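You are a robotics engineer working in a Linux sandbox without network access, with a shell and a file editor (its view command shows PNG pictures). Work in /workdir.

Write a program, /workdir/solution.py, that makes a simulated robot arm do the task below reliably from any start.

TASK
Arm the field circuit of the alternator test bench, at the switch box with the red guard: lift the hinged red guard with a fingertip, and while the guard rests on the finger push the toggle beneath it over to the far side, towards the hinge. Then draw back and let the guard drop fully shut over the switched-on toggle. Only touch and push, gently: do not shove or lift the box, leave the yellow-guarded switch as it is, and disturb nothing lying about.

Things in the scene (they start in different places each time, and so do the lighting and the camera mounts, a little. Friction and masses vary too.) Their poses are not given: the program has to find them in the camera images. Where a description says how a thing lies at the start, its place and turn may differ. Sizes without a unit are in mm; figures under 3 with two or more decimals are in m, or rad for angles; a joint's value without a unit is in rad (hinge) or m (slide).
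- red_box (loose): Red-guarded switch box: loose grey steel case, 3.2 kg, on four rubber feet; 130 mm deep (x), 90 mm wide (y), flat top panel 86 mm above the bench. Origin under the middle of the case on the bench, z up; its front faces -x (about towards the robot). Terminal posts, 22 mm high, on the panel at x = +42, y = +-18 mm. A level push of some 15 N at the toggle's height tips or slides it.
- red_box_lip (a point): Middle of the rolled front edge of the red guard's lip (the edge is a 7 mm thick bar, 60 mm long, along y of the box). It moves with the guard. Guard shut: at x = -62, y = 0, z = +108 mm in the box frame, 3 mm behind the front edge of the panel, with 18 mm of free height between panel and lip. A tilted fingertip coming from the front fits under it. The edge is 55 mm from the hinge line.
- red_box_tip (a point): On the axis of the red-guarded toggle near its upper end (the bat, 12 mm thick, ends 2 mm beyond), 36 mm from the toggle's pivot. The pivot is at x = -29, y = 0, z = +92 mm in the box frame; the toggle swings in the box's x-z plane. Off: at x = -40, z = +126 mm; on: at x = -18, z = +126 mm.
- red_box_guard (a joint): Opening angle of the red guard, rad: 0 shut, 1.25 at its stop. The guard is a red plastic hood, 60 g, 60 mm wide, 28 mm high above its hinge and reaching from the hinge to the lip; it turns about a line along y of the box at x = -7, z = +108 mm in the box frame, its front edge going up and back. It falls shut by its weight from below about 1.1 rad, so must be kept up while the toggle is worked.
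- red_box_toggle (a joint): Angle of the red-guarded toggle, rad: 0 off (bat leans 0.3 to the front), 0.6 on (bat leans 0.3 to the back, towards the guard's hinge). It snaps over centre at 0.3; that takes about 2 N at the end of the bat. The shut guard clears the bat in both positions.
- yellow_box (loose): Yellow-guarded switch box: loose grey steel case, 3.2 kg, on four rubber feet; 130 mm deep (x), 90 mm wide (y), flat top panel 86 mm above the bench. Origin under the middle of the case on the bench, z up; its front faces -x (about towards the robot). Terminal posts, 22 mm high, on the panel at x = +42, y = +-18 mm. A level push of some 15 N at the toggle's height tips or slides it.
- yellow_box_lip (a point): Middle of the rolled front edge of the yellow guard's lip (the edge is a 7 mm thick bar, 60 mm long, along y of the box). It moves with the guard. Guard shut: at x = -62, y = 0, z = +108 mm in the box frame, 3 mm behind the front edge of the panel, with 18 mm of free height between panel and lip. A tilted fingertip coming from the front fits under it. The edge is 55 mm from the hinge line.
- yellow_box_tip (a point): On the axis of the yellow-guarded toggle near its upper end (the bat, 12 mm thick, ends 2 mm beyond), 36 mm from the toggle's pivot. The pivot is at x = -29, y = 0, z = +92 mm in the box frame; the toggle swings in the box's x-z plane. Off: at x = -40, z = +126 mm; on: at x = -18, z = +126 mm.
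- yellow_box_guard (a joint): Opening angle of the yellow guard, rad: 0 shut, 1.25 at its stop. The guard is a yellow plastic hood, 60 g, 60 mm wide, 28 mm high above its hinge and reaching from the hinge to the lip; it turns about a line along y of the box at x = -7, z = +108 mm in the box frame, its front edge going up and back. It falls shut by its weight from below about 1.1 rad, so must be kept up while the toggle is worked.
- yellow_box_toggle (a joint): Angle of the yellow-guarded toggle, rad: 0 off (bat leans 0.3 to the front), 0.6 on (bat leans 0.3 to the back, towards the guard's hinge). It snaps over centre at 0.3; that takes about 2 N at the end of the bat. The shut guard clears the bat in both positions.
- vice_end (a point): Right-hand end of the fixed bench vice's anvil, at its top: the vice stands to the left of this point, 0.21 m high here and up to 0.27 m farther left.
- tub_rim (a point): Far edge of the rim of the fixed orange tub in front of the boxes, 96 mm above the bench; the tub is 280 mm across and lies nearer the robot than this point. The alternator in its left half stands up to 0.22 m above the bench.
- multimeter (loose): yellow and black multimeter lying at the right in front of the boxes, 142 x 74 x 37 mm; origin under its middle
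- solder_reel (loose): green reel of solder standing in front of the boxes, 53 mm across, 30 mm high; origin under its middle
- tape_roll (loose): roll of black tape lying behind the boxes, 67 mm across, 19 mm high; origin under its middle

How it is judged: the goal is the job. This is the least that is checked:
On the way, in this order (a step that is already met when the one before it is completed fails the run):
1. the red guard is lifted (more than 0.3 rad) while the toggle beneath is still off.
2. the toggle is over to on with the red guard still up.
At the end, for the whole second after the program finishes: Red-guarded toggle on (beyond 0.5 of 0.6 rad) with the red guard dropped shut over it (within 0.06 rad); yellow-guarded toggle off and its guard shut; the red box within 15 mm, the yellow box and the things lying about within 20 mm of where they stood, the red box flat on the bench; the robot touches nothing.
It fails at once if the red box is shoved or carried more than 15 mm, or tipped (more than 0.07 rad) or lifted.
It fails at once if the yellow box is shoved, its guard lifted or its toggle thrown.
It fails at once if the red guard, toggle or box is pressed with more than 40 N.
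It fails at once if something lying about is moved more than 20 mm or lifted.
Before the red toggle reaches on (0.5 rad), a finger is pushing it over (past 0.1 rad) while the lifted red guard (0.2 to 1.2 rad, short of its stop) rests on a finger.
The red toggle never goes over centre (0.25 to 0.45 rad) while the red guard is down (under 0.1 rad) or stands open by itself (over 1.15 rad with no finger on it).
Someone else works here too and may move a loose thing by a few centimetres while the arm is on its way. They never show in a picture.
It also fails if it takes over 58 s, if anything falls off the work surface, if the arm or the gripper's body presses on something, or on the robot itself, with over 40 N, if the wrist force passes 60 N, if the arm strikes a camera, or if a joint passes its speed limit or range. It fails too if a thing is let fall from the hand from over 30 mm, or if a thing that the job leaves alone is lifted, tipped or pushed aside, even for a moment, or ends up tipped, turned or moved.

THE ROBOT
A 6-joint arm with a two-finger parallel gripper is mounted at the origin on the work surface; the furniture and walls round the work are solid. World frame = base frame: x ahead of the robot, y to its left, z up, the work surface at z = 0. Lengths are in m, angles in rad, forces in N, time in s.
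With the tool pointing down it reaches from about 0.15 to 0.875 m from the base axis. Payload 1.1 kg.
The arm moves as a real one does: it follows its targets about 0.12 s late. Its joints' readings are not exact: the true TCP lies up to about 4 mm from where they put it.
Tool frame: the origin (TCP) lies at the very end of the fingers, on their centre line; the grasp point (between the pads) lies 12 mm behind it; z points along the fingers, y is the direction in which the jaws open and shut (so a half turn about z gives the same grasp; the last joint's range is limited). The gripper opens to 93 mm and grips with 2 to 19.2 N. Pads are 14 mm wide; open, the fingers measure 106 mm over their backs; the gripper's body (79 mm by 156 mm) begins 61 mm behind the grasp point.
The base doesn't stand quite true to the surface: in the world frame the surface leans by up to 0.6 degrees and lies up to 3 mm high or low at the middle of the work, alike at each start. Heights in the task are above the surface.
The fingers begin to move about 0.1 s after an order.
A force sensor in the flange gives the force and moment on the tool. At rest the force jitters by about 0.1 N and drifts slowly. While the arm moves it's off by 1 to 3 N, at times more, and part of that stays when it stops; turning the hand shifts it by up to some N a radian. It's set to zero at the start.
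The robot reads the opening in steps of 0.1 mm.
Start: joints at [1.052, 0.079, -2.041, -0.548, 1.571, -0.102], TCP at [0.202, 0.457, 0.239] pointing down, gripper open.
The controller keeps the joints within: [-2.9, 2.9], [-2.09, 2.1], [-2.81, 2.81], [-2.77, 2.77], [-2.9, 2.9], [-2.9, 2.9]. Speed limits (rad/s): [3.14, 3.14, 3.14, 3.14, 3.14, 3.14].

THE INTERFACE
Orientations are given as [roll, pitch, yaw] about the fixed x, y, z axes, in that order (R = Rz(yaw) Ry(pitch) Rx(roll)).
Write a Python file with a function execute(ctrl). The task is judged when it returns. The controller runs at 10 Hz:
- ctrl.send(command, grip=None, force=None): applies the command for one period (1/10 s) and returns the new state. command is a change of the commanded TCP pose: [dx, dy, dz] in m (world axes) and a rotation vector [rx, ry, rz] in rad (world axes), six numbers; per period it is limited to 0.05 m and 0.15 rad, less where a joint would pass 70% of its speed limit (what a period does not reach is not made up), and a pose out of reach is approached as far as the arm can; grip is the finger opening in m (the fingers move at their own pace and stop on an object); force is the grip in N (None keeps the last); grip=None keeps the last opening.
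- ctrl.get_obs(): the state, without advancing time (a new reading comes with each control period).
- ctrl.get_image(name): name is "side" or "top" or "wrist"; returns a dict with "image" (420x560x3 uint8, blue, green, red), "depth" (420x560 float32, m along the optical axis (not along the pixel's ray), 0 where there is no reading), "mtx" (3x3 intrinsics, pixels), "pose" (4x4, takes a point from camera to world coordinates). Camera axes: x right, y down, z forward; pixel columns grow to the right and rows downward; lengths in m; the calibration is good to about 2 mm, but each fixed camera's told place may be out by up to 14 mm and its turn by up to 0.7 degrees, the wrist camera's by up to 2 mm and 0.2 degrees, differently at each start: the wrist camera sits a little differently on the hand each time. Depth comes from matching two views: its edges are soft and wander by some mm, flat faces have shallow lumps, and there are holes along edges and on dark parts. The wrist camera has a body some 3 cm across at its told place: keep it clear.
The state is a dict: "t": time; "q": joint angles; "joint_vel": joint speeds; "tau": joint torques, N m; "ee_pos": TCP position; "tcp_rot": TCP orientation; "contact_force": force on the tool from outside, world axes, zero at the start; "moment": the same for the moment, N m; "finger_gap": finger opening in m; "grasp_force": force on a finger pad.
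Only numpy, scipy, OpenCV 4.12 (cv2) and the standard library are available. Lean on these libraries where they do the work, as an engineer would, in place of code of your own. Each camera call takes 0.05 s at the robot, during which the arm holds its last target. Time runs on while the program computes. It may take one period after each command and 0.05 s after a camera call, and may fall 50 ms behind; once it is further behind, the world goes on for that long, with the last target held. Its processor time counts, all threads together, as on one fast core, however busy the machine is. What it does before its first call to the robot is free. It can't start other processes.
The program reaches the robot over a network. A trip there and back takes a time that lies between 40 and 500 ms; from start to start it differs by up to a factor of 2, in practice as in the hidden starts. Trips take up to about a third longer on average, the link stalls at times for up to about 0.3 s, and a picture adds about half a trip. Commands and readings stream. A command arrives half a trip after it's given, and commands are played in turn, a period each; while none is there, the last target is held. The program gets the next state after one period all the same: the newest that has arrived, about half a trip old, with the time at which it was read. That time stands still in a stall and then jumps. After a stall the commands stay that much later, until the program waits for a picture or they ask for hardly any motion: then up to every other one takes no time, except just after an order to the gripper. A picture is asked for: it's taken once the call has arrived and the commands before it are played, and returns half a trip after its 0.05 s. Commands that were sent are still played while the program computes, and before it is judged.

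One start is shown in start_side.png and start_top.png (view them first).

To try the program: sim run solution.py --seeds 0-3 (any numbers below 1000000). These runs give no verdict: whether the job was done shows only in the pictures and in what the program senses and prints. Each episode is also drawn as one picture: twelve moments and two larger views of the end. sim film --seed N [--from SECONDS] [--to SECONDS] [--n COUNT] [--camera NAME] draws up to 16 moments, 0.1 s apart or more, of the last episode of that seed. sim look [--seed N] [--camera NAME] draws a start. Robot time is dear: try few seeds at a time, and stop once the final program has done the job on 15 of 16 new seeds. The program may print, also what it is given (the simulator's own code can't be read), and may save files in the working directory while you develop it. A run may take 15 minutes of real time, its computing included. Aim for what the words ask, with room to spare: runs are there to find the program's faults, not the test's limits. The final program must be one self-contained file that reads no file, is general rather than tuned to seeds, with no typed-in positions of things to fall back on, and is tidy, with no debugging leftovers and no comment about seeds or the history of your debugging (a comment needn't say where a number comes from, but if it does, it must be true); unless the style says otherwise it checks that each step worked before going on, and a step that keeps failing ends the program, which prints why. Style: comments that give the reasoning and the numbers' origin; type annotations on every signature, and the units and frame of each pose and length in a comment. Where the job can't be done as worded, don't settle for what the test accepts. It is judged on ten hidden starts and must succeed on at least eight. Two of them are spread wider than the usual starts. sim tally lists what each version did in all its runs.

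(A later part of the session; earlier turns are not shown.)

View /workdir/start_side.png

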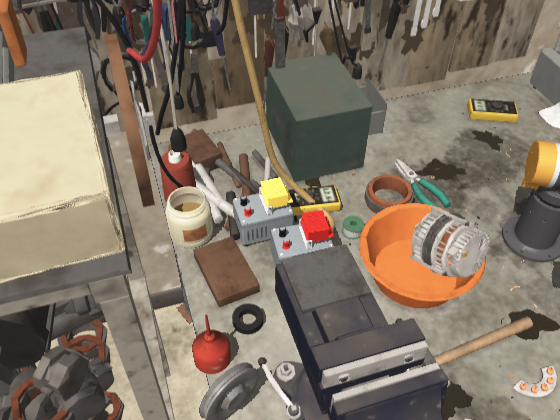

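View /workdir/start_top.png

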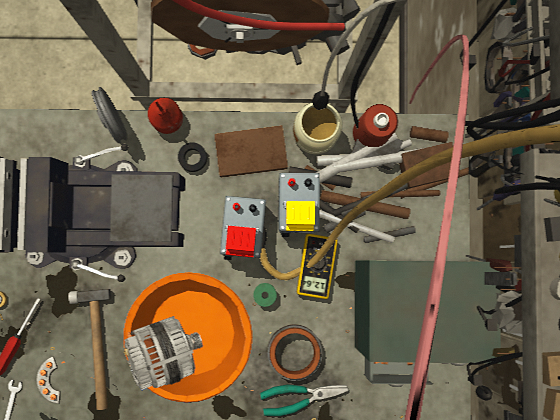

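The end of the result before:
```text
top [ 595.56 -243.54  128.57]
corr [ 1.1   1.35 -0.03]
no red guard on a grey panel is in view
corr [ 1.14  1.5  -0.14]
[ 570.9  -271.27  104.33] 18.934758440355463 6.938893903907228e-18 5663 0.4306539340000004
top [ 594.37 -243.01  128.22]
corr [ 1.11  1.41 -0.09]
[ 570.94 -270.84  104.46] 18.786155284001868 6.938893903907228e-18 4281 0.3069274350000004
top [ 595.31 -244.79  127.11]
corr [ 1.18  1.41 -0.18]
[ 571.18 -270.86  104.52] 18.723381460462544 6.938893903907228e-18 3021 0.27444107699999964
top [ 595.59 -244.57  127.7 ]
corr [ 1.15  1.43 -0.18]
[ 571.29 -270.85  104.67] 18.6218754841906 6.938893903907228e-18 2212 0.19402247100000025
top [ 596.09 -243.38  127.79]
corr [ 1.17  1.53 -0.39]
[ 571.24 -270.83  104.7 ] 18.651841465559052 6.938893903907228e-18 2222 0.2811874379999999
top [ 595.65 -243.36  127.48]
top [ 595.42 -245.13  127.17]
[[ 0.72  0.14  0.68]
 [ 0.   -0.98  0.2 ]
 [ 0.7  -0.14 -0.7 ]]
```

```bash
cd /workdir; mkdir -p rec; cat > dbg.txt <<'E'

import pickle, time
np.set_printoptions(precision=2,suppress=True,linewidth=160)
_exec=execute
REC={'log':[],'shots':[],'ev':[]}
class Proxy:
    def __init__(s,c): s.c=c
    def get_obs(s): return s.c.get_obs()
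    def send(s,*a,**k):
        o=s.c.send(*a,**k); REC['log'].append((np.array(a[0]),o)); return o
    def get_image(s,n):
        d=s.c.get_image(n); REC['shots'].append((n,d,s.c.get_obs())); return d
def _t(): return round(REC['log'][-1][1]['t'],1) if REC['log'] else 0
def wrap(name,fmt):
    f=globals()[name]
    def g(*a,**k):
        r=f(*a,**k); print(_t(),name,fmt(r,a)); REC['ev'].append((len(REC['log']),name,r,a[1:] if name=='choose_attitude' else None)); return r
    globals()[name]=g
wrap('locate_box',lambda B,a:(to_parent(B,np.array([-.062,0,.108]))*1000,round(float(np.degrees(np.arctan2(B[1,0],B[0,0]))),1)))
wrap('measure_guard_angle',lambda r,a:round(r,2))
wrap('camera_correction',lambda r,a:r*1000)
def _f(r,a):
    s=plan_stroke(a[0],*r); return np.degrees(r),np.array([clearance(p,a[1],a[2]) for p in (s.entry,s.thrown,s.standoff,s.hover)])*1000,len(a[2])
wrap('choose_attitude',_f)
_go=Arm.go
def go(s,path,sp,fl):
    r=_go(s,path,sp,fl)
    if sp<0.03: print(_t(),'  go F',r-s.rest_force,'err',(s.pose()-s.target)[:3,3]*1000)
    return r
Arm.go=go
def execute(ctrl):
    try: _exec(Proxy(ctrl))
    finally:
        fn='rec/r_%d.pkl'%int(time.time()*10%1e8); pickle.dump(REC,open(fn,'wb')); print(fn)
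E
cat solution.py dbg.txt > dev.py; sim run dev.py --seeds 1-2
```

```text
seed 1: ran (27.47 s, 0.55 s of it while the program computed)
  peaks (forces smoothed over 0.04 s; joint_speed as a share of its limit): {'wrist_N': 5.73, 'joint_speed': 0.46}
  printed:
    3.9 camera_correction [ 1.01  1.31 -0.19]
    6.0 locate_box (array([ 571.7 , -272.31,  104.73]), 19.2)
    6.0 choose_attitude (array([ 48., -25.]), array([17.31, 17.49, 23.12, 26.76]), 4099)
    9.4 locate_box (array([ 571.45, -272.44,  105.48]), 18.9)
    11.2 locate_box (array([ 571.54, -272.05,  105.6 ]), 18.5)
    13.6   go F [-0.27  0.09  0.1 ] err [0.18 0.39 0.03]
    16.2   go F [-1.39 -1.08 -1.25] err [ 0.11  0.65 -0.01]
    16.2 measure_guard_angle 0.47
    18.3   go F [-4.65 -0.67  2.56] err [0.15 0.17 0.22]
    19.8   go F [-0.78 -0.39 -0.72] err [ 0.17  0.55 -0.19]
    21.0   go F [ 0.13 -0.31 -0.66] err [ 0.17  0.37 -0.09]
    24.1   go F [ 0.36 -0.16 -0.9 ] err [ 0.19  0.43 -0.1 ]
    25.7 measure_guard_angle 0.0
    Done: the toggle is on and the guard is shut.
    rec/r_92194905.pkl
seed 2: ran (17.81 s, 0.47 s of it while the program computed)
  peaks (forces smoothed over 0.04 s; joint_speed as a share of its limit): {'wrist_N': 9.89, 'joint_speed': 0.47}
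  printed:
    3.4 camera_correction [ 1.79 -0.19 -0.82]
    5.3 locate_box (array([557.8 , -94.69, 105.43]), -24.9)
    5.3 choose_attitude (array([60., 20.]), array([28.3 , 45.57, 28.7 , 50.93]), 4355)
    8.0 locate_box (array([557.96, -95.35, 106.28]), -24.7)
    9.8 locate_box (array([557.72, -95.61, 106.54]), -24.3)
    12.1   go F [ 0.37 -0.18  0.33] err [ 0.04 -0.02  0.07]
    16.4   go F [ 0.64 -0.11 -0.63] err [ 0.05  0.04 -0.03]
    Stopped: the hand met 8.5 N where it should be nearly free.
    rec/r_92194666.pkl
seed 1 drawn, picture: /workdir/pics/film_5_1.png
seed 2 drawn, picture: /workdir/pics/film_5_2.png
2 run
```

```bash
cd /workdir; cat > show.py <<'E'
import pickle,sys,numpy as np,cv2,solution as S
np.set_printoptions(precision=1,suppress=True,linewidth=160)
R=pickle.load(open(sys.argv[1],'rb'))
i0,_,B,_=[e for e in R['ev'] if e[1]=='locate_box'][-1]
F0=R['log'][i0-1][1]['contact_force']
if len(sys.argv)>2:
  for c,o in R['log'][i0:]:
    T=S.make_pose(o['ee_pos'],S.Rotation.from_euler('xyz',o['tcp_rot']))
    print('%.2f'%o['t'],S.to_local(B,S.to_parent(T,np.array([.007,0,0])))*1000,(o['contact_force']-F0)@B[:3,:3])
im=[s[1]['image'] for s in R['shots'] if s[0]=='wrist']; im+= [im[0]*0]*(-len(im)%3)
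cv2.imwrite('w.png',np.vstack([np.hstack(im[i:i+3]) for i in range(0,len(im),3)]))
E
python show.py rec/r_92194666.pkl 1; python show.py rec/r_92194905.pkl 1; sim film --seed 2 --from 11 --to 16 --n 12 --camera wrist
```

View /workdir/w.png

```text
10.27 [-75.7  -9.9 117.4] [ 0.2 -0.1  0.1]
10.38 [-75.6  -9.9 117.5] [-0.  -0.   0.2]
10.47 [-75.7  -9.9 117.5] [ 0.1 -0.2  0.2]
10.57 [-75.5 -10.  117.3] [ 0.2 -0.  -0.2]
10.68 [-74.4  -9.9 117.7] [ 0.4  0.7 -0.1]
10.78 [-73.3  -9.7 116.3] [0.3 0.2 0.1]
10.88 [-72.3  -8.8 113.9] [-0.2 -0.3  0.2]
10.97 [-71.3  -7.9 111.9] [0.1 0.1 0.1]
11.07 [-69.9  -6.5 109.1] [0.4 0.  0.7]
11.15 [-68.9  -5.6 107.2] [-0.1  0.2 -0.1]
11.26 [-67.4  -4.4 104.4] [0.2 0.1 0.2]
11.38 [-65.8  -3.1 101.6] [ 0.3 -0.8  0.1]
11.47 [-64.6  -2.3  99.5] [ 0.3 -0.2  0.1]
11.57 [-63.5  -1.4  97.5] [ 0.1 -0.2 -0.2]
11.68 [-62.5  -0.7  95.8] [-0.  -0.5 -0.1]
11.78 [-61.9  -0.3  94.8] [0.4 0.1 0.4]
11.88 [-61.6  -0.   94.2] [0.6 0.1 0.4]
11.96 [-61.4   0.   94.1] [ 0.3 -0.   0.4]
12.07 [-61.4  -0.   94.1] [ 0.4 -0.1  0.2]
12.18 [-61.4  -0.   94.1] [0.4 0.1 0.3]
12.27 [-61.4   0.   94.2] [ 0.6 -0.   0.5]
12.38 [-61.4   0.   94.2] [0.4 0.1 0.2]
12.47 [-61.4   0.   94.1] [ 0.4 -0.3  0.3]
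12.57 [-61.3   0.   94.1] [ 0.6  0.1 -0.1]
12.68 [-60.8   0.   95.4] [ 0.2 -0.2  0.1]
12.78 [-60.3   0.1  97. ] [ 0.3  0.6 -0.4]
12.88 [-60.1   0.1  98.2] [-2.8 -0.1 -0.7]
12.97 [-60.    0.1  99.7] [-6.  -1.  -0.9]
13.07 [-59.9   0.1 101.6] [-5.9 -1.1 -0.6]
13.18 [-59.7   0.1 103.5] [-6.8 -1.5 -0.4]
13.27 [-59.6   0.1 105.3] [-7.7 -0.9 -0.2]
13.38 [-59.3   0.2 107.4] [-7.6 -1.8 -0.2]
13.47 [-59.    0.1 109.3] [-7.5 -2.   0.4]
13.57 [-58.7   0.1 111.2] [-6.1 -1.7  0.1]
13.65 [-58.3   0.2 112.7] [-5.9 -2.   0.7]
13.78 [-57.7   0.2 114.8] [-6.9 -2.3  1. ]
13.88 [-57.2   0.2 116.4] [-7.9 -3.   1.2]
13.97 [-56.8   0.2 117.6] [-8.6 -3.   1.5]
14.07 [-56.5   0.2 118.4] [-8.5 -3.1  0.7]
14.16 [-56.4   0.2 118.7] [-8.8 -3.   1. ]
14.28 [-56.3   0.2 118.8] [-8.7 -3.1  0.6]
14.38 [-56.3   0.2 118.4] [-8.2 -2.3  1.6]
14.47 [-56.4   0.3 117.2] [-8.9 -2.   2.4]
14.57 [-56.6   0.4 115.1] [-8.9 -1.1  2.6]
14.68 [-57.2   0.4 112.3] [-7.8 -0.5  1.9]
14.78 [-57.9   0.4 109. ] [-6.8 -0.   1.4]
14.88 [-58.5   0.3 105.7] [-4.1  0.3  0.4]
14.97 [-58.9   0.3 102.6] [-2.   0.5  0.6]
15.07 [-59.6   0.1  98.3] [0.5 0.1 0. ]
15.17 [-61.6  -0.1  96.2] [ 0.2  0.3 -0.1]
15.28 [-64.1  -1.2  97.8] [ 0.2  0.1 -0.5]
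15.38 [-65.9  -2.8 101.5] [ 0.1  0.8 -0.1]
15.46 [-67.3  -4.  104.4] [ 0.3  0.2 -0.3]
15.57 [-69.2  -5.6 107.8] [ 0.1  0.6 -0.1]
15.68 [-70.9  -6.9 110.8] [ 0.8  0.9 -0.7]
15.77 [-72.2  -7.8 112.9] [ 0.3  1.  -0.1]
15.87 [-73.4  -8.7 115. ] [ 0.2  0.6 -0.3]
15.97 [-74.3  -9.4 116.6] [ 1.   0.1 -0.4]
16.07 [-75.1  -9.9 117.8] [ 0.3  0.3 -0.3]
16.16 [-75.4 -10.1 118.3] [ 0.3  0.3 -0.5]
16.27 [-75.5 -10.2 118.5] [ 0.7 -0.  -0.5]
16.38 [-75.5 -10.2 118.5] [ 0.9  0.3 -0.9]
11.70 [-79.6  12.2 116.9] [-0.2 -0.4 -0.3]
11.81 [-79.6  12.2 116.9] [-0.2 -0.3 -0.5]
11.89 [-79.6  12.2 116.9] [ 0.  -0.4 -0.3]
12.02 [-79.4  12.4 116.9] [ 0.  -0.6 -0.3]
12.12 [-79.   12.7 116.8] [-0.2 -0.2 -0.5]
12.21 [-78.   12.3 117.1] [-0.3  0.   0.1]
12.27 [-77.3  11.8 116.5] [-0.3  0.2 -0.5]
12.42 [-75.1  10.3 113.6] [-0.8 -0.2  0.4]
12.52 [-73.4   9.1 111.5] [-0.8  0.4  0.9]
12.62 [-71.6   7.9 109.4] [-0.2  0.2  0.3]
12.72 [-69.7   6.6 107.2] [-1.1 -0.2  0.5]
12.81 [-68.    5.4 105.3] [-0.5  0.3 -0.3]
12.92 [-66.1   4.  103.2] [-0.1  0.   0.3]
13.01 [-64.6   3.  101.5] [-0.7 -0.6  0.3]
13.12 [-63.1   2.   99.7] [-0.3  0.4 -0. ]
13.22 [-62.    1.2  98.5] [-0.2 -0.3  0.3]
13.32 [-61.2   0.7  97.7] [-0.1  0.4 -0.1]
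13.37 [-61.    0.5  97.4] [-0.1  0.2  0.1]
13.51 [-60.8   0.4  97.2] [-0.4  0.3  0.2]
13.61 [-60.8   0.3  97.3] [-0.2  0.1 -0. ]
13.72 [-60.8   0.3  97.2] [-0.6  0.1 -0.1]
13.81 [-60.8   0.3  97.3] [-0.3  0.1 -0.1]
13.89 [-60.8   0.3  97.3] [-0.2  0.1 -0.2]
14.02 [-60.8   0.3  97.2] [-0.3  0.  -0.2]
14.11 [-60.8   0.4  97. ] [-0.3  0.   0.2]
14.22 [-60.6   0.5  97.1] [-0.3 -0.1 -0.3]
14.29 [-60.2   0.3  98.3] [-0.4  0.4 -0.2]
14.42 [-59.7   0.1 100.5] [-1.8  0.7 -1.5]
14.52 [-59.8   0.1 102. ] [-2.3  0.9 -1.3]
14.59 [-59.8   0.  103.3] [-2.3  0.7 -1.5]
14.72 [-59.6   0.  105.7] [-3.2  0.4 -0.9]
14.81 [-59.5   0.  107.6] [-3.8  0.4 -1.3]
14.92 [-59.2  -0.  109.8] [-4.8  1.1 -0.7]
15.01 [-58.8  -0.  111.8] [-5.7  0.2 -0.2]
15.12 [-58.2   0.  114. ] [-3.3 -0.2 -0.5]
15.21 [-57.4   0.1 116. ] [-3.6 -1.  -1.1]
15.31 [-56.4   0.4 117.9] [-1.5 -0.1 -1.5]
15.41 [-55.8   0.5 119.5] [-1.9 -0.5 -1.2]
15.52 [-55.4   0.5 120.7] [-2.1 -0.3 -2. ]
15.62 [-54.9   0.5 122. ] [-2.3 -0.6 -2.1]
15.70 [-54.6   0.5 123. ] [-2.2 -1.1 -2.3]
15.81 [-54.2   0.5 124. ] [-1.4 -0.9 -2.3]
15.90 [-53.9   0.6 124.7] [-1.1 -0.8 -1.7]
16.02 [-53.7   0.7 125.1] [-1.3 -1.  -1.3]
16.12 [-53.6   0.6 125.2] [-1.8 -0.5 -1.3]
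16.18 [-53.6   0.6 125.3] [-1.8 -0.2 -1.1]
16.67 [-53.5   0.5 125.3] [-2.1  0.5 -1.1]
16.77 [-53.5   0.5 125.3] [-2.2  0.5 -1. ]
16.87 [-53.5   0.5 125.3] [-2.1  0.8 -1. ]
16.95 [-53.3   0.3 125.5] [-2.5  0.6 -0.7]
17.07 [-52.2   0.1 126.2] [-1.   0.1 -1. ]
17.17 [-51.2   0.  125.8] [-0.9  0.1 -0.6]
17.27 [-50.2   0.2 124.7] [-1.4 -0.1 -0.3]
17.36 [-48.9   0.2 123.8] [-1.  -0.5 -0.9]
17.48 [-47.    0.3 122.6] [-0.9 -0.2 -0.2]
17.52 [-46.3   0.3 122.2] [-0.8 -0.2 -0.4]
17.66 [-43.9   0.4 121. ] [-1.4  0.1 -0.5]
17.77 [-42.2   0.3 120.2] [-2.5  0.5  0.5]
17.86 [-41.5   0.  119.9] [-4.6  1.6  2.7]
17.97 [-40.4  -0.  119.7] [-4.6  1.5  2.3]
18.07 [-39.8   0.  119.4] [-4.6  1.3  2.7]
18.17 [-39.6   0.1 119.3] [-4.8  0.8  2.6]
18.27 [-39.5   0.1 119.2] [-4.5  0.4  2.4]
18.35 [-39.5   0.1 119.2] [-4.5  0.4  2.5]
18.48 [-39.5   0.2 119. ] [-4.4  0.2  2.2]
18.57 [-39.5   0.2 118.9] [-4.5  0.2  2.3]
18.68 [-39.3   0.3 119. ] [-4.6 -0.   2. ]
18.77 [-38.7   0.3 119. ] [-4.6  0.4  2.1]
18.88 [-37.7   0.4 119. ] [-4.1  0.2  2.1]
18.98 [-36.3   0.5 119. ] [-3.3  0.3  1.6]
19.07 [-35.    0.6 118.9] [-3.   0.1  0.8]
19.15 [-33.9   0.7 118.8] [-2.3 -0.2  0.2]
19.23 [-32.7   0.7 118.6] [-1.2 -0.4  0. ]
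19.37 [-31.3   0.7 118.5] [-0.8 -0.5 -0.6]
19.47 [-30.5   0.7 118.6] [-1.  -0.4 -0.5]
19.57 [-30.1   0.5 118.8] [-0.7 -0.2 -0.6]
19.67 [-30.1   0.5 118.8] [-0.9 -0.1 -0.6]
19.77 [-30.1   0.5 118.8] [-0.9 -0.1 -0.9]
19.88 [-30.1   0.4 118.9] [-0.7 -0.1 -0.7]
19.94 [-30.1   0.5 118.9] [-0.8 -0.1 -0.8]
20.06 [-30.1   0.4 118.8] [-0.9  0.1 -0.6]
20.16 [-30.1   0.4 118.9] [-0.8  0.  -0.7]
20.26 [-30.4   0.5 118.9] [-0.4 -0.2 -0.8]
20.37 [-32.4   0.8 118. ] [-0.1 -0.3 -0.6]
20.46 [-34.5   0.7 117.8] [ 0.5 -0.3 -1.2]
20.56 [-36.5   0.5 118.2] [ 0.  -0.4 -0.7]
20.67 [-38.3   0.3 118.6] [ 0.  -0.3 -0.6]
20.77 [-39.2   0.3 118.8] [-0.  -0.2 -0.5]
20.88 [-39.4   0.3 118.9] [-0.1 -0.4 -0.8]
20.97 [-39.4   0.3 118.9] [ 0.2 -0.4 -0.7]
21.06 [-39.4   0.3 118.9] [ 0.  -0.4 -0.5]
21.17 [-39.4   0.3 118.9] [ 0.1 -0.3 -0.6]
21.26 [-39.4   0.3 119. ] [ 0.1 -0.5 -0.7]
21.38 [-39.6   0.4 119. ] [-0.1 -0.6 -0.7]
21.47 [-40.2   0.4 119.3] [ 0.1 -0.3 -0.7]
21.56 [-41.2   0.4 119.7] [ 0.2 -0.3 -0.7]
21.67 [-42.8   0.4 120.5] [ 0.2 -0.1 -0.5]
21.77 [-44.8   0.3 121.3] [ 0.4 -0.2 -0.7]
21.85 [-46.7   0.3 122.2] [ 0.4 -0.3 -0.4]
21.96 [-49.5   0.3 123.5] [ 0.1 -0.  -1.2]
22.06 [-52.3   0.3 124.6] [ 0.4 -0.4 -0.9]
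22.17 [-54.4  -0.  124.6] [ 0.6  0.1 -0.4]
22.26 [-55.7  -0.  121.8] [ 0.8 -0.1 -0.1]
22.36 [-57.1   0.1 117.2] [-0.4 -0.6 -0.2]
22.47 [-58.4   0.6 112.1] [-0.1 -0.6  0.2]
22.57 [-59.3   0.9 107.6] [ 0.3  0.1 -0.3]
22.66 [-59.6   0.8 103.9] [-0.1 -0.5  0.1]
22.76 [-60.2   0.7 100. ] [ 0.  -0.5  0.2]
22.87 [-61.5   0.8  98.8] [ 0.6 -0.5  0.2]
22.98 [-64.2   2.7  99.6] [ 0.3 -0.4 -0.3]
23.07 [-66.3   4.2 102.5] [ 0.3  0.1 -0.9]
23.17 [-68.5   5.6 105.6] [ 0.4 -0.7 -0.9]
23.26 [-70.4   7.  107.9] [ 0.2 -0.2 -0.9]
23.38 [-72.7   8.5 110.5] [-0.2 -0.5 -0.6]
23.46 [-74.1   9.6 112.1] [ 0.1 -0.1 -0.7]
23.57 [-75.7  10.7 113.8] [-0.3  0.  -1. ]
23.68 [-77.   11.6 115.3] [-0.1 -0.4 -0.7]
23.77 [-77.9  12.3 116.3] [ 0.3 -0.5 -0.8]
23.86 [-78.5  12.7 116.9] [-0.  -0.3 -0.7]
23.97 [-78.9  12.9 117.4] [ 0.5 -0.1 -0.7]
24.05 [-78.9  13.  117.5] [ 0.1 -0.3 -1. ]
24.15 [-79.   13.  117.4] [ 0.2 -0.4 -1. ]
24.27 [-79.   13.  117.4] [ 0.2 -0.4 -0.8]
24.38 [-79.   13.  117.4] [ 0.3 -0.4 -0.9]
24.48 [-79.   13.  117.5] [ 0.3 -0.5 -1.3]
24.52 [-79.   13.1 118.2] [ 0.6 -0.3 -1.5]
24.68 [-79.1  13.1 124.5] [-0.   0.3 -1.8]
24.74 [-79.   13.1 130.1] [ 0.7  0.2 -2. ]
24.86 [-78.9  13.  142.5] [ 0.2 -0.3 -0.7]
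24.98 [-78.9  12.9 155.6] [ 0.  -1.2 -1.9]
25.07 [-78.9  12.9 165. ] [ 0.1 -0.4 -0.5]
25.17 [-78.9  12.9 172.9] [ 0.1 -0.3 -0.2]
25.27 [-78.9  12.9 177.1] [ 0.1 -0.2 -0.5]
25.34 [-78.9  12.9 177.7] [-0.  -0.  -0.9]
25.48 [-79.   13.1 177.4] [ 0.  -0.  -0.9]
25.57 [-79.   13.1 177.4] [-0.2 -0.1 -0.9]
25.66 [-79.   13.  177.4] [-0.2 -0.1 -0.9]
picture: /workdir/pics/part_0_2.png
```

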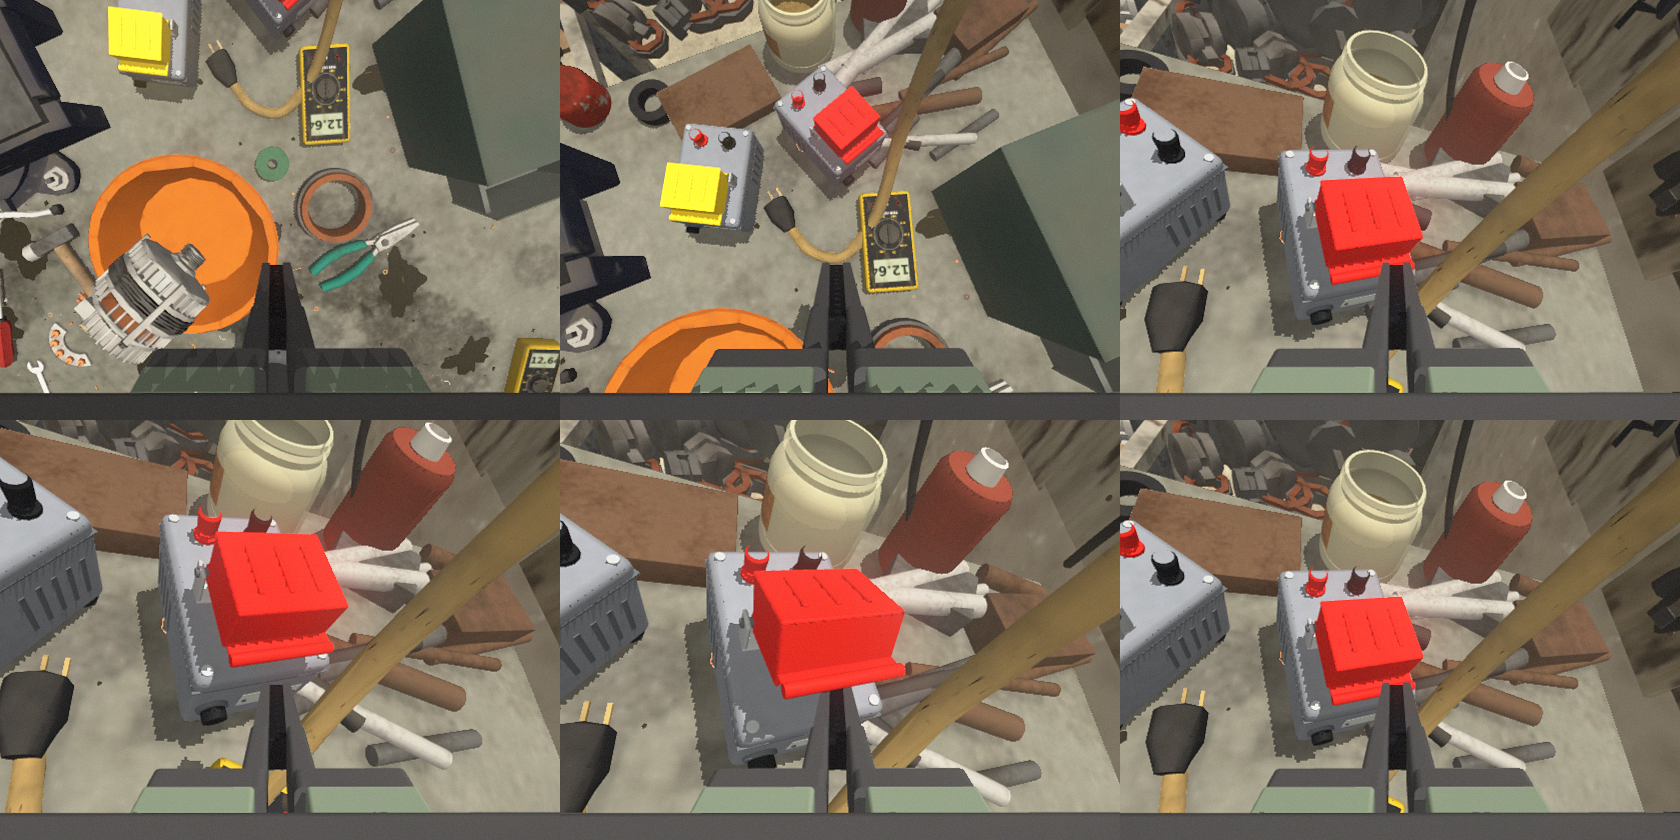

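View /workdir/pics/part_0_2.png

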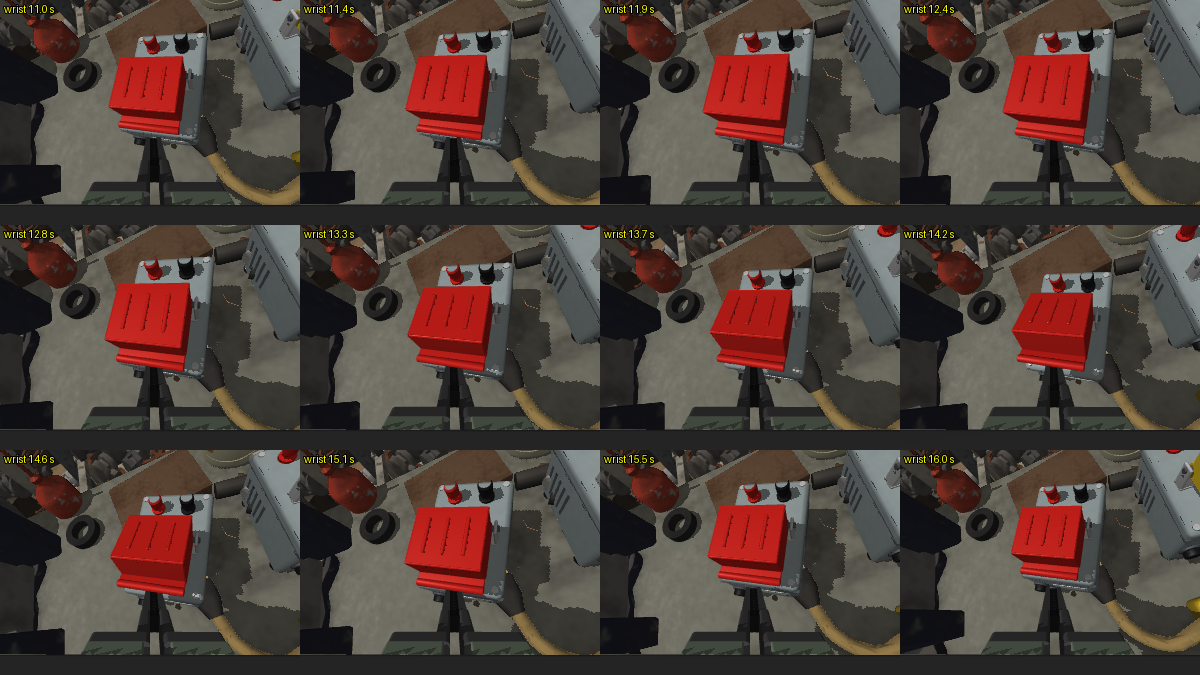

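```bash
cd /workdir; cat > t2.py <<'E'
import pickle,glob,time,numpy as np,solution as S
from scipy.spatial.transform import Rotation as Ro
np.set_printoptions(precision=0,suppress=True,linewidth=200)
P=[]
for f in ['rec/r_92194905.pkl','rec/r_92194666.pkl']:
    R=pickle.load(open(f,'rb'))
    for n,d,o in R['shots'][1:3]: P.append(S.obstacle_points(S.make_view(d,np.zeros(3))))
P=np.unique(np.vstack(P),axis=0)
hose=(P[:,1]<-.26)&(P[:,0]>.5)
boxes=(P[:,0]>.5)&(P[:,1]<.015)
P=P[~boxes&(P[:,0]<.7)&(P[:,0]>.1)&(abs(P[:,1])<.45)]
cam=np.array([.066,0,-.143])
for x,y,yaw in [(.558,-.095,-25),(.55,-.04,-25),(.55,-.04,0),(.55,-.04,20),(.50,-.12,0),(.50,-.12,-20),(.6,-.05,-20),(.55,-.27,25),(.55,-.2,-25)]:
    r=Ro.from_euler('z',yaw,degrees=True); B=S.make_pose(np.array([x,y,0])+r.apply([.062,0,0]),r)
    print(x,y,yaw)
    for t in (40,44,48,52,56,60):
        row=[]
        for sk in range(-30,31,10):
            s=S.plan_stroke(B,np.radians(t),np.radians(sk)); row.append(min(S.clearance(p,cam,P) for p in (s.entry,s.standoff,s.thrown))*1000)
        print('   ',t,np.array(row))
E
python t2.py
```

```text
0.558 -0.095 -25
    40 [-40. -37. -37. -27. -24. -30. -31.]
    44 [-40. -38. -35. -29. -13. -14. -22.]
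    48 [-40. -33. -31. -32. -14.   2.  -6.]
    52 [-40. -34. -31. -28.  -9.  13.   9.]
    56 [-40. -32. -32. -26.  -1.  18.  24.]
    60 [-40. -30. -26. -15.   3.  27.  39.]
0.55 -0.04 -25
    40 [-40. -40. -39. -40. -27. -25. -33.]
    44 [-40. -40. -39. -38. -33. -27. -26.]
    48 [-40. -40. -40. -39. -32. -21. -11.]
    52 [-40. -40. -40. -35. -31. -17.   1.]
    56 [-40. -40. -40. -31. -32. -14.   2.]
    60 [-40. -40. -40. -34. -29. -12.   8.]
0.55 -0.04 0
    40 [-40. -40. -29. -28. -17. -13.  -8.]
    44 [-39. -39. -34. -27.  -8.   4.  10.]
    48 [-40. -39. -32. -25.  -6.  15.  27.]
    52 [-39. -38. -32. -27.  -1.  17.  34.]
    56 [-40. -38. -32. -24.  -2.  15.  34.]
    60 [-40. -40. -33. -25.  -2.  14.  32.]
0.55 -0.04 20
    40 [-36. -25. -23.  -8.   7.  22.  27.]
    44 [-38. -30. -29.  -2.  14.  27.  33.]
    48 [-39. -33. -17.  -3.  10.  28.  39.]
    52 [-38. -31. -19.  -5.   9.  25.  44.]
    56 [-38. -33. -22.  -5.   6.  24.  42.]
    60 [-37. -33. -23.  -7.   4.  22.  40.]
0.5 -0.12 0
    40 [-1000. -1000.   -24.   -16.    -7.     9.    25.]
    44 [-28. -20.  -8.   1.  11.  24.  31.]
    48 [-33. -21.   6.  17.  27.  31.  37.]
    52 [-30. -22.   4.  27.  32.  36.  42.]
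    56 [-34. -19.   3.  26.  37.  42.  47.]
    60 [-31. -21.   2.  27.  42.  47.  52.]
0.5 -0.12 -20
    40 [-38. -33. -27. -22. -22. -24. -21.]
    44 [-40. -33. -27.  -5.  -6.  -7.  -7.]
    48 [-38. -31. -27.  -4.  11.  10.   9.]
    52 [-34. -32. -23.  -2.  20.  26.  25.]
    56 [-33. -31. -23.  -1.  22.  35.  36.]
    60 [-32. -30. -21.   2.  24.  40.  41.]
0.6 -0.05 -20
    40 [-40. -40. -40. -39. -26. -29. -32.]
    44 [-40. -40. -40. -38. -32. -14. -22.]
    48 [-40. -40. -40. -35. -21.  -9.  -7.]
    52 [-40. -40. -40. -35. -19.  -5.   8.]
    56 [-40. -40. -40. -32. -18.  -5.  11.]
    60 [-40. -40. -39. -28. -16.  -4.  10.]
0.55 -0.27 25
    40 [ 17.   3. -21. -39. -40. -40. -40.]
    44 [ 17.   4. -16. -34. -40. -40. -40.]
    48 [ 18.   5. -13. -30. -40. -40. -40.]
    52 [ 18.   7.  -9. -28. -39. -39. -39.]
    56 [ 21.   8.  -7. -23. -34. -34. -34.]
    60 [ 23.  10.  -4. -21. -26. -26. -26.]
0.55 -0.2 -25
    40 [-24. -24. -22. -22. -22. -10.  12.]
    44 [-25. -19.  -6.  -5.  -5.   0.  17.]
    48 [-11.  -8.  11.  11.  11.  14.  26.]
    52 [-8.  4. 23. 27. 27. 30. 31.]
    56 [-3.  9. 27. 43. 43. 45. 29.]
    60 [ 7. 19. 33. 55. 59. 53. 28.]
```

```bash
cd /workdir; for s in $(seq 0 79); do sim look --seed $s --camera top >/dev/null; done; cat > dist.py <<'E'
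import cv2,numpy as np,pickle,glob
d=pickle.load(open(sorted(glob.glob('d_*.pkl'))[1],'rb'))['top']
ref=cv2.imread('pics/look_1.png'); orb=cv2.SIFT_create(); k0,d0=orb.detectAndCompute(ref,None)
K,T=d['mtx'],d['pose']
def back(uv,z):
    r=np.c_[(uv-K[:2,2])/K[0,0],np.ones(len(uv))]@T[:3,:3].T; return T[:3,3]+r*((z-T[2,3])/r[:,2])[:,None]
out=[]
for s in range(80):
    im=cv2.imread(f'pics/look_{s}.png'); k,dd=orb.detectAndCompute(im,None)
    m=[a for a,b in cv2.BFMatcher().knnMatch(dd,d0,k=2) if a.distance<.75*b.distance and 130<k[a.queryIdx].pt[1] and k[a.queryIdx].pt[0]<450]
    A,_=cv2.estimateAffinePartial2D(np.float32([k[a.queryIdx].pt for a in m]),np.float32([k0[a.trainIdx].pt for a in m]))
    im=cv2.warpAffine(im,A,(560,420)); b,g,r=cv2.split(im.astype(float)); row=[]
    for mk in ((r>140)&(g<.36*r)&(b<.36*r),(r>170)&(g>.8*r)&(b<.4*r)):
        mk=mk.astype(np.uint8); mk[:150]=0; mk[290:]=0; mk[:,:180]=0
        mk=cv2.morphologyEx(cv2.morphologyEx(mk,cv2.MORPH_CLOSE,np.ones((3,3))),cv2.MORPH_OPEN,np.ones((5,5)))
        n,l,st,_=cv2.connectedComponentsWithStats(mk); i=1+st[1:,4].argmax()
        p=back(np.argwhere(l==i)[:,::-1].astype(float),.128)[:,:2]; c,_,a=cv2.minAreaRect(p.astype(np.float32)); a=np.radians((a+45)%90-45)
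        row+=[c[0]-.03*np.cos(a),c[1]-.03*np.sin(a),np.degrees(a)]
    out.append(row)
out=np.array(out); o=np.array([.5715,-.272])-out[1,:2]; out[:,:2]+=o; out[:,3:5]+=o; print(o)
np.set_printoptions(precision=3,suppress=True); np.save('poses',out)
for s,r in enumerate(out): print(s,r)
E
python dist.py
```

```text
[ WARN:0@0.175] global loadsave.cpp:275 findDecoder imread_('pics/look_0.png'): can't open/read file: check file path/integrity
Traceback (most recent call last):
  File "/workdir/dist.py", line 9, in <module>
    im=cv2.imread(f'pics/look_{s}.png'); k,dd=orb.detectAndCompute(im,None)
                                              ~~~~~~~~~~~~~~~~~~~~^^^^^^^^^
cv2.error: OpenCV(4.12.0) /io/opencv/modules/features2d/src/sift.dispatch.cpp:512: error: (-5:Bad argument) image is empty or has incorrect depth (!=CV_8U) in function 'detectAndCompute'
```

```bash
cd /workdir; ls pics | head -100 | tr '\n' ' '; sim look --seed 0 --camera top
```

```text
film_3_1.png film_5_1.png film_5_2.png look_1.png look_10.png look_11.png look_12.png look_13.png look_14.png look_15.png look_16.png look_17.png look_18.png look_19.png look_2.png look_20.png look_21.png look_22.png look_23.png look_24.png look_25.png look_26.png look_27.png look_28.png look_29.png look_3.png look_30.png look_31.png look_32.png look_33.png look_34.png look_35.png look_36.png look_37.png look_38.png look_39.png look_4.png look_40.png look_41.png look_42.png look_43.png look_44.png look_45.png look_46.png look_47.png look_48.png look_49.png look_5.png look_50.png look_51.png look_52.png look_53.png look_54.png look_55.png look_56.png look_57.png look_58.png look_59.png look_6.png look_60.png look_61.png look_62.png look_63.png look_64.png look_65.png look_66.png look_67.png look_68.png look_69.png look_7.png look_70.png look_71.png look_72.png look_73.png look_74.png look_75.png look_76.png look_77.png look_78.png look_79.png look_8.png look_80.png look_81.png look_82.png look_83.png look_84.png look_85.png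 look_86.png look_87.png look_88.png look_89.png look_9.png look_90.png look_91.png look_92.png look_93.png look_94.png look_95.png part_0_2.png picture: /workdir/pics/look_96.png
```

```bash
cd /workdir; sed -i "s/look_1.png/look_17.png/; s/look_{s}/look_{s+16}/" dist.py; python dist.py
```

```text
[-0.03484963 -0.02441299]
0 [ 0.617 -0.07  -7.594  0.524 -0.233 -4.602]
1 [  0.572  -0.272  19.805   0.561  -0.052 -26.56 ]
2 [  0.555  -0.091 -22.911   0.559  -0.278  -0.583]
3 [ 0.506 -0.228  9.187  0.579 -0.054 -5.191]
4 [  0.624  -0.093  13.909   0.554  -0.239 -18.664]
5 [  0.456  -0.148 -13.563   0.619  -0.121   6.961]
6 [  0.539  -0.043  -2.337   0.598  -0.218 -10.577]
7 [ 0.532 -0.224 16.268  0.55  -0.086 11.804]
8 [  0.455  -0.157  -0.166   0.579  -0.292 -16.201]
9 [ 0.589 -0.297 -0.201  0.519 -0.184 11.148]
10 [  0.518  -0.076  -8.02    0.571  -0.215 -13.459]
11 [  0.525  -0.069   0.139   0.589  -0.186 -32.286]
12 [  0.561  -0.23  -11.733   0.529  -0.04    2.831]
13 [  0.537  -0.192 -21.126   0.54   -0.052 -23.973]
14 [ 0.551 -0.283 12.374  0.523 -0.07  21.759]
15 [  0.583  -0.115 -15.146   0.579  -0.263 -20.286]
16 [ 0.579 -0.327 -0.197  0.481 -0.15  18.269]
17 [  0.568  -0.134 -10.548   0.543  -0.285  -0.183]
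18 [ 0.578 -0.199 -0.211  0.578 -0.052 -0.188]
19 [  0.536  -0.183 -21.407   0.585  -0.073  11.969]
20 [  0.537  -0.321 -22.38    0.593  -0.16   15.791]
21 [  0.582  -0.036  -9.383   0.608  -0.187 -32.004]
22 [ 0.551 -0.335 25.029  0.505 -0.156 -7.856]
23 [  0.511  -0.056  -0.176   0.571  -0.175 -16.223]
24 [  0.577  -0.327   1.825   0.532  -0.111 -20.996]
25 [  0.618  -0.106 -29.653   0.517  -0.29   -0.459]
26 [ 0.6   -0.147 13.892  0.545 -0.258 -6.699]
27 [ 0.54  -0.28  -0.425  0.558 -0.104 -0.115]
28 [  0.48   -0.119 -26.662   0.646  -0.1    -0.104]
29 [  0.522  -0.05    7.786   0.531  -0.168 -23.469]
30 [  0.515  -0.115  -0.188   0.551  -0.25  -29.32 ]
31 [ 0.528 -0.285 -0.186  0.595 -0.075  6.445]
32 [  0.592  -0.207 -18.756   0.567  -0.056   6.503]
33 [  0.579  -0.179 -18.668   0.649  -0.083  12.404]
34 [ 0.532 -0.157 -0.256  0.564 -0.314 -7.639]
35 [  0.518  -0.111  -0.132   0.577  -0.227 -26.843]
36 [  0.491  -0.071 -14.098   0.537  -0.229  -9.693]
37 [  0.541  -0.356  18.227   0.536  -0.159 -14.273]
38 [ 0.586 -0.09  23.581  0.538 -0.241 -8.356]
39 [  0.559  -0.232 -16.652   0.614  -0.124  -0.008]
40 [  0.543  -0.249  -5.383   0.523  -0.063 -10.825]
41 [  0.641  -0.132  18.378   0.494  -0.268 -22.334]
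42 [ 0.534 -0.086  8.836  0.575 -0.21  -0.198]
43 [  0.59   -0.166  23.015   0.571  -0.302 -19.588]
44 [  0.542  -0.074  23.884   0.552  -0.2   -12.721]
45 [ 0.602 -0.085 13.918  0.453 -0.164 13.823]
46 [  0.49   -0.124 -11.458   0.55   -0.358  12.343]
47 [ 0.601 -0.163 -0.203  0.558 -0.289 -0.454]
48 [  0.579  -0.136 -11.565   0.566  -0.262 -22.895]
49 [  0.573  -0.098 -14.7     0.543  -0.363  15.742]
50 [ 0.587 -0.055 13.927  0.541 -0.202 14.402]
51 [  0.548  -0.268  -4.636   0.512  -0.039 -14.23 ]
52 [  0.535  -0.206  11.708   0.608  -0.036 -16.916]
53 [ 0.537 -0.228 20.662  0.569 -0.072 18.515]
54 [ 0.534 -0.355 11.119  0.492 -0.076  3.635]
55 [ 0.534 -0.312  8.46   0.548 -0.054 -0.183]
56 [ 0.644 -0.129 11.173  0.585 -0.249 -0.2  ]
57 [ 0.574 -0.16   8.804  0.554 -0.296 -0.195]
58 [  0.565  -0.292 -20.372   0.595  -0.132 -25.016]
59 [  0.584  -0.25  -14.278   0.592  -0.072  -5.048]
60 [ 0.594 -0.33  30.82   0.639 -0.086 31.364]
61 [ 0.536 -0.304  1.796  0.568 -0.177 15.093]
62 [ 0.556 -0.297 11.153  0.55  -0.141  9.944]
63 [  0.533  -0.178  -0.191   0.603  -0.034 -25.214]
64 [ 0.581 -0.252 13.66   0.523 -0.052  0.026]
65 [ 0.552 -0.295 -7.582  0.503 -0.072 -4.276]
66 [  0.578  -0.33    4.622   0.553  -0.143 -15.457]
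67 [  0.583  -0.27   13.897   0.467  -0.097 -29.554]
68 [ 0.627 -0.1   20.181  0.589 -0.252  9.312]
69 [  0.553  -0.125  11.142   0.556  -0.257 -12.793]
70 [  0.58   -0.102  -0.188   0.544  -0.282 -43.52 ]
71 [ 0.614 -0.088 33.603  0.549 -0.206 -8.324]
72 [  0.542  -0.282   2.429   0.523  -0.065 -29.16 ]
73 [ 0.446 -0.267  3.397  0.618 -0.139 -3.77 ]
74 [ 0.593 -0.18   5.266  0.65  -0.047  2.881]
75 [  0.559  -0.094  18.467   0.526  -0.244 -17.24 ]
76 [ 0.587 -0.089 33.637  0.572 -0.227  2.682]
77 [  0.446  -0.154 -18.597   0.632  -0.04  -14.326]
78 [ 0.573 -0.329 33.187  0.531 -0.067 -6.545]
79 [ 0.501 -0.08  14.154  0.599 -0.189 22.375]
```

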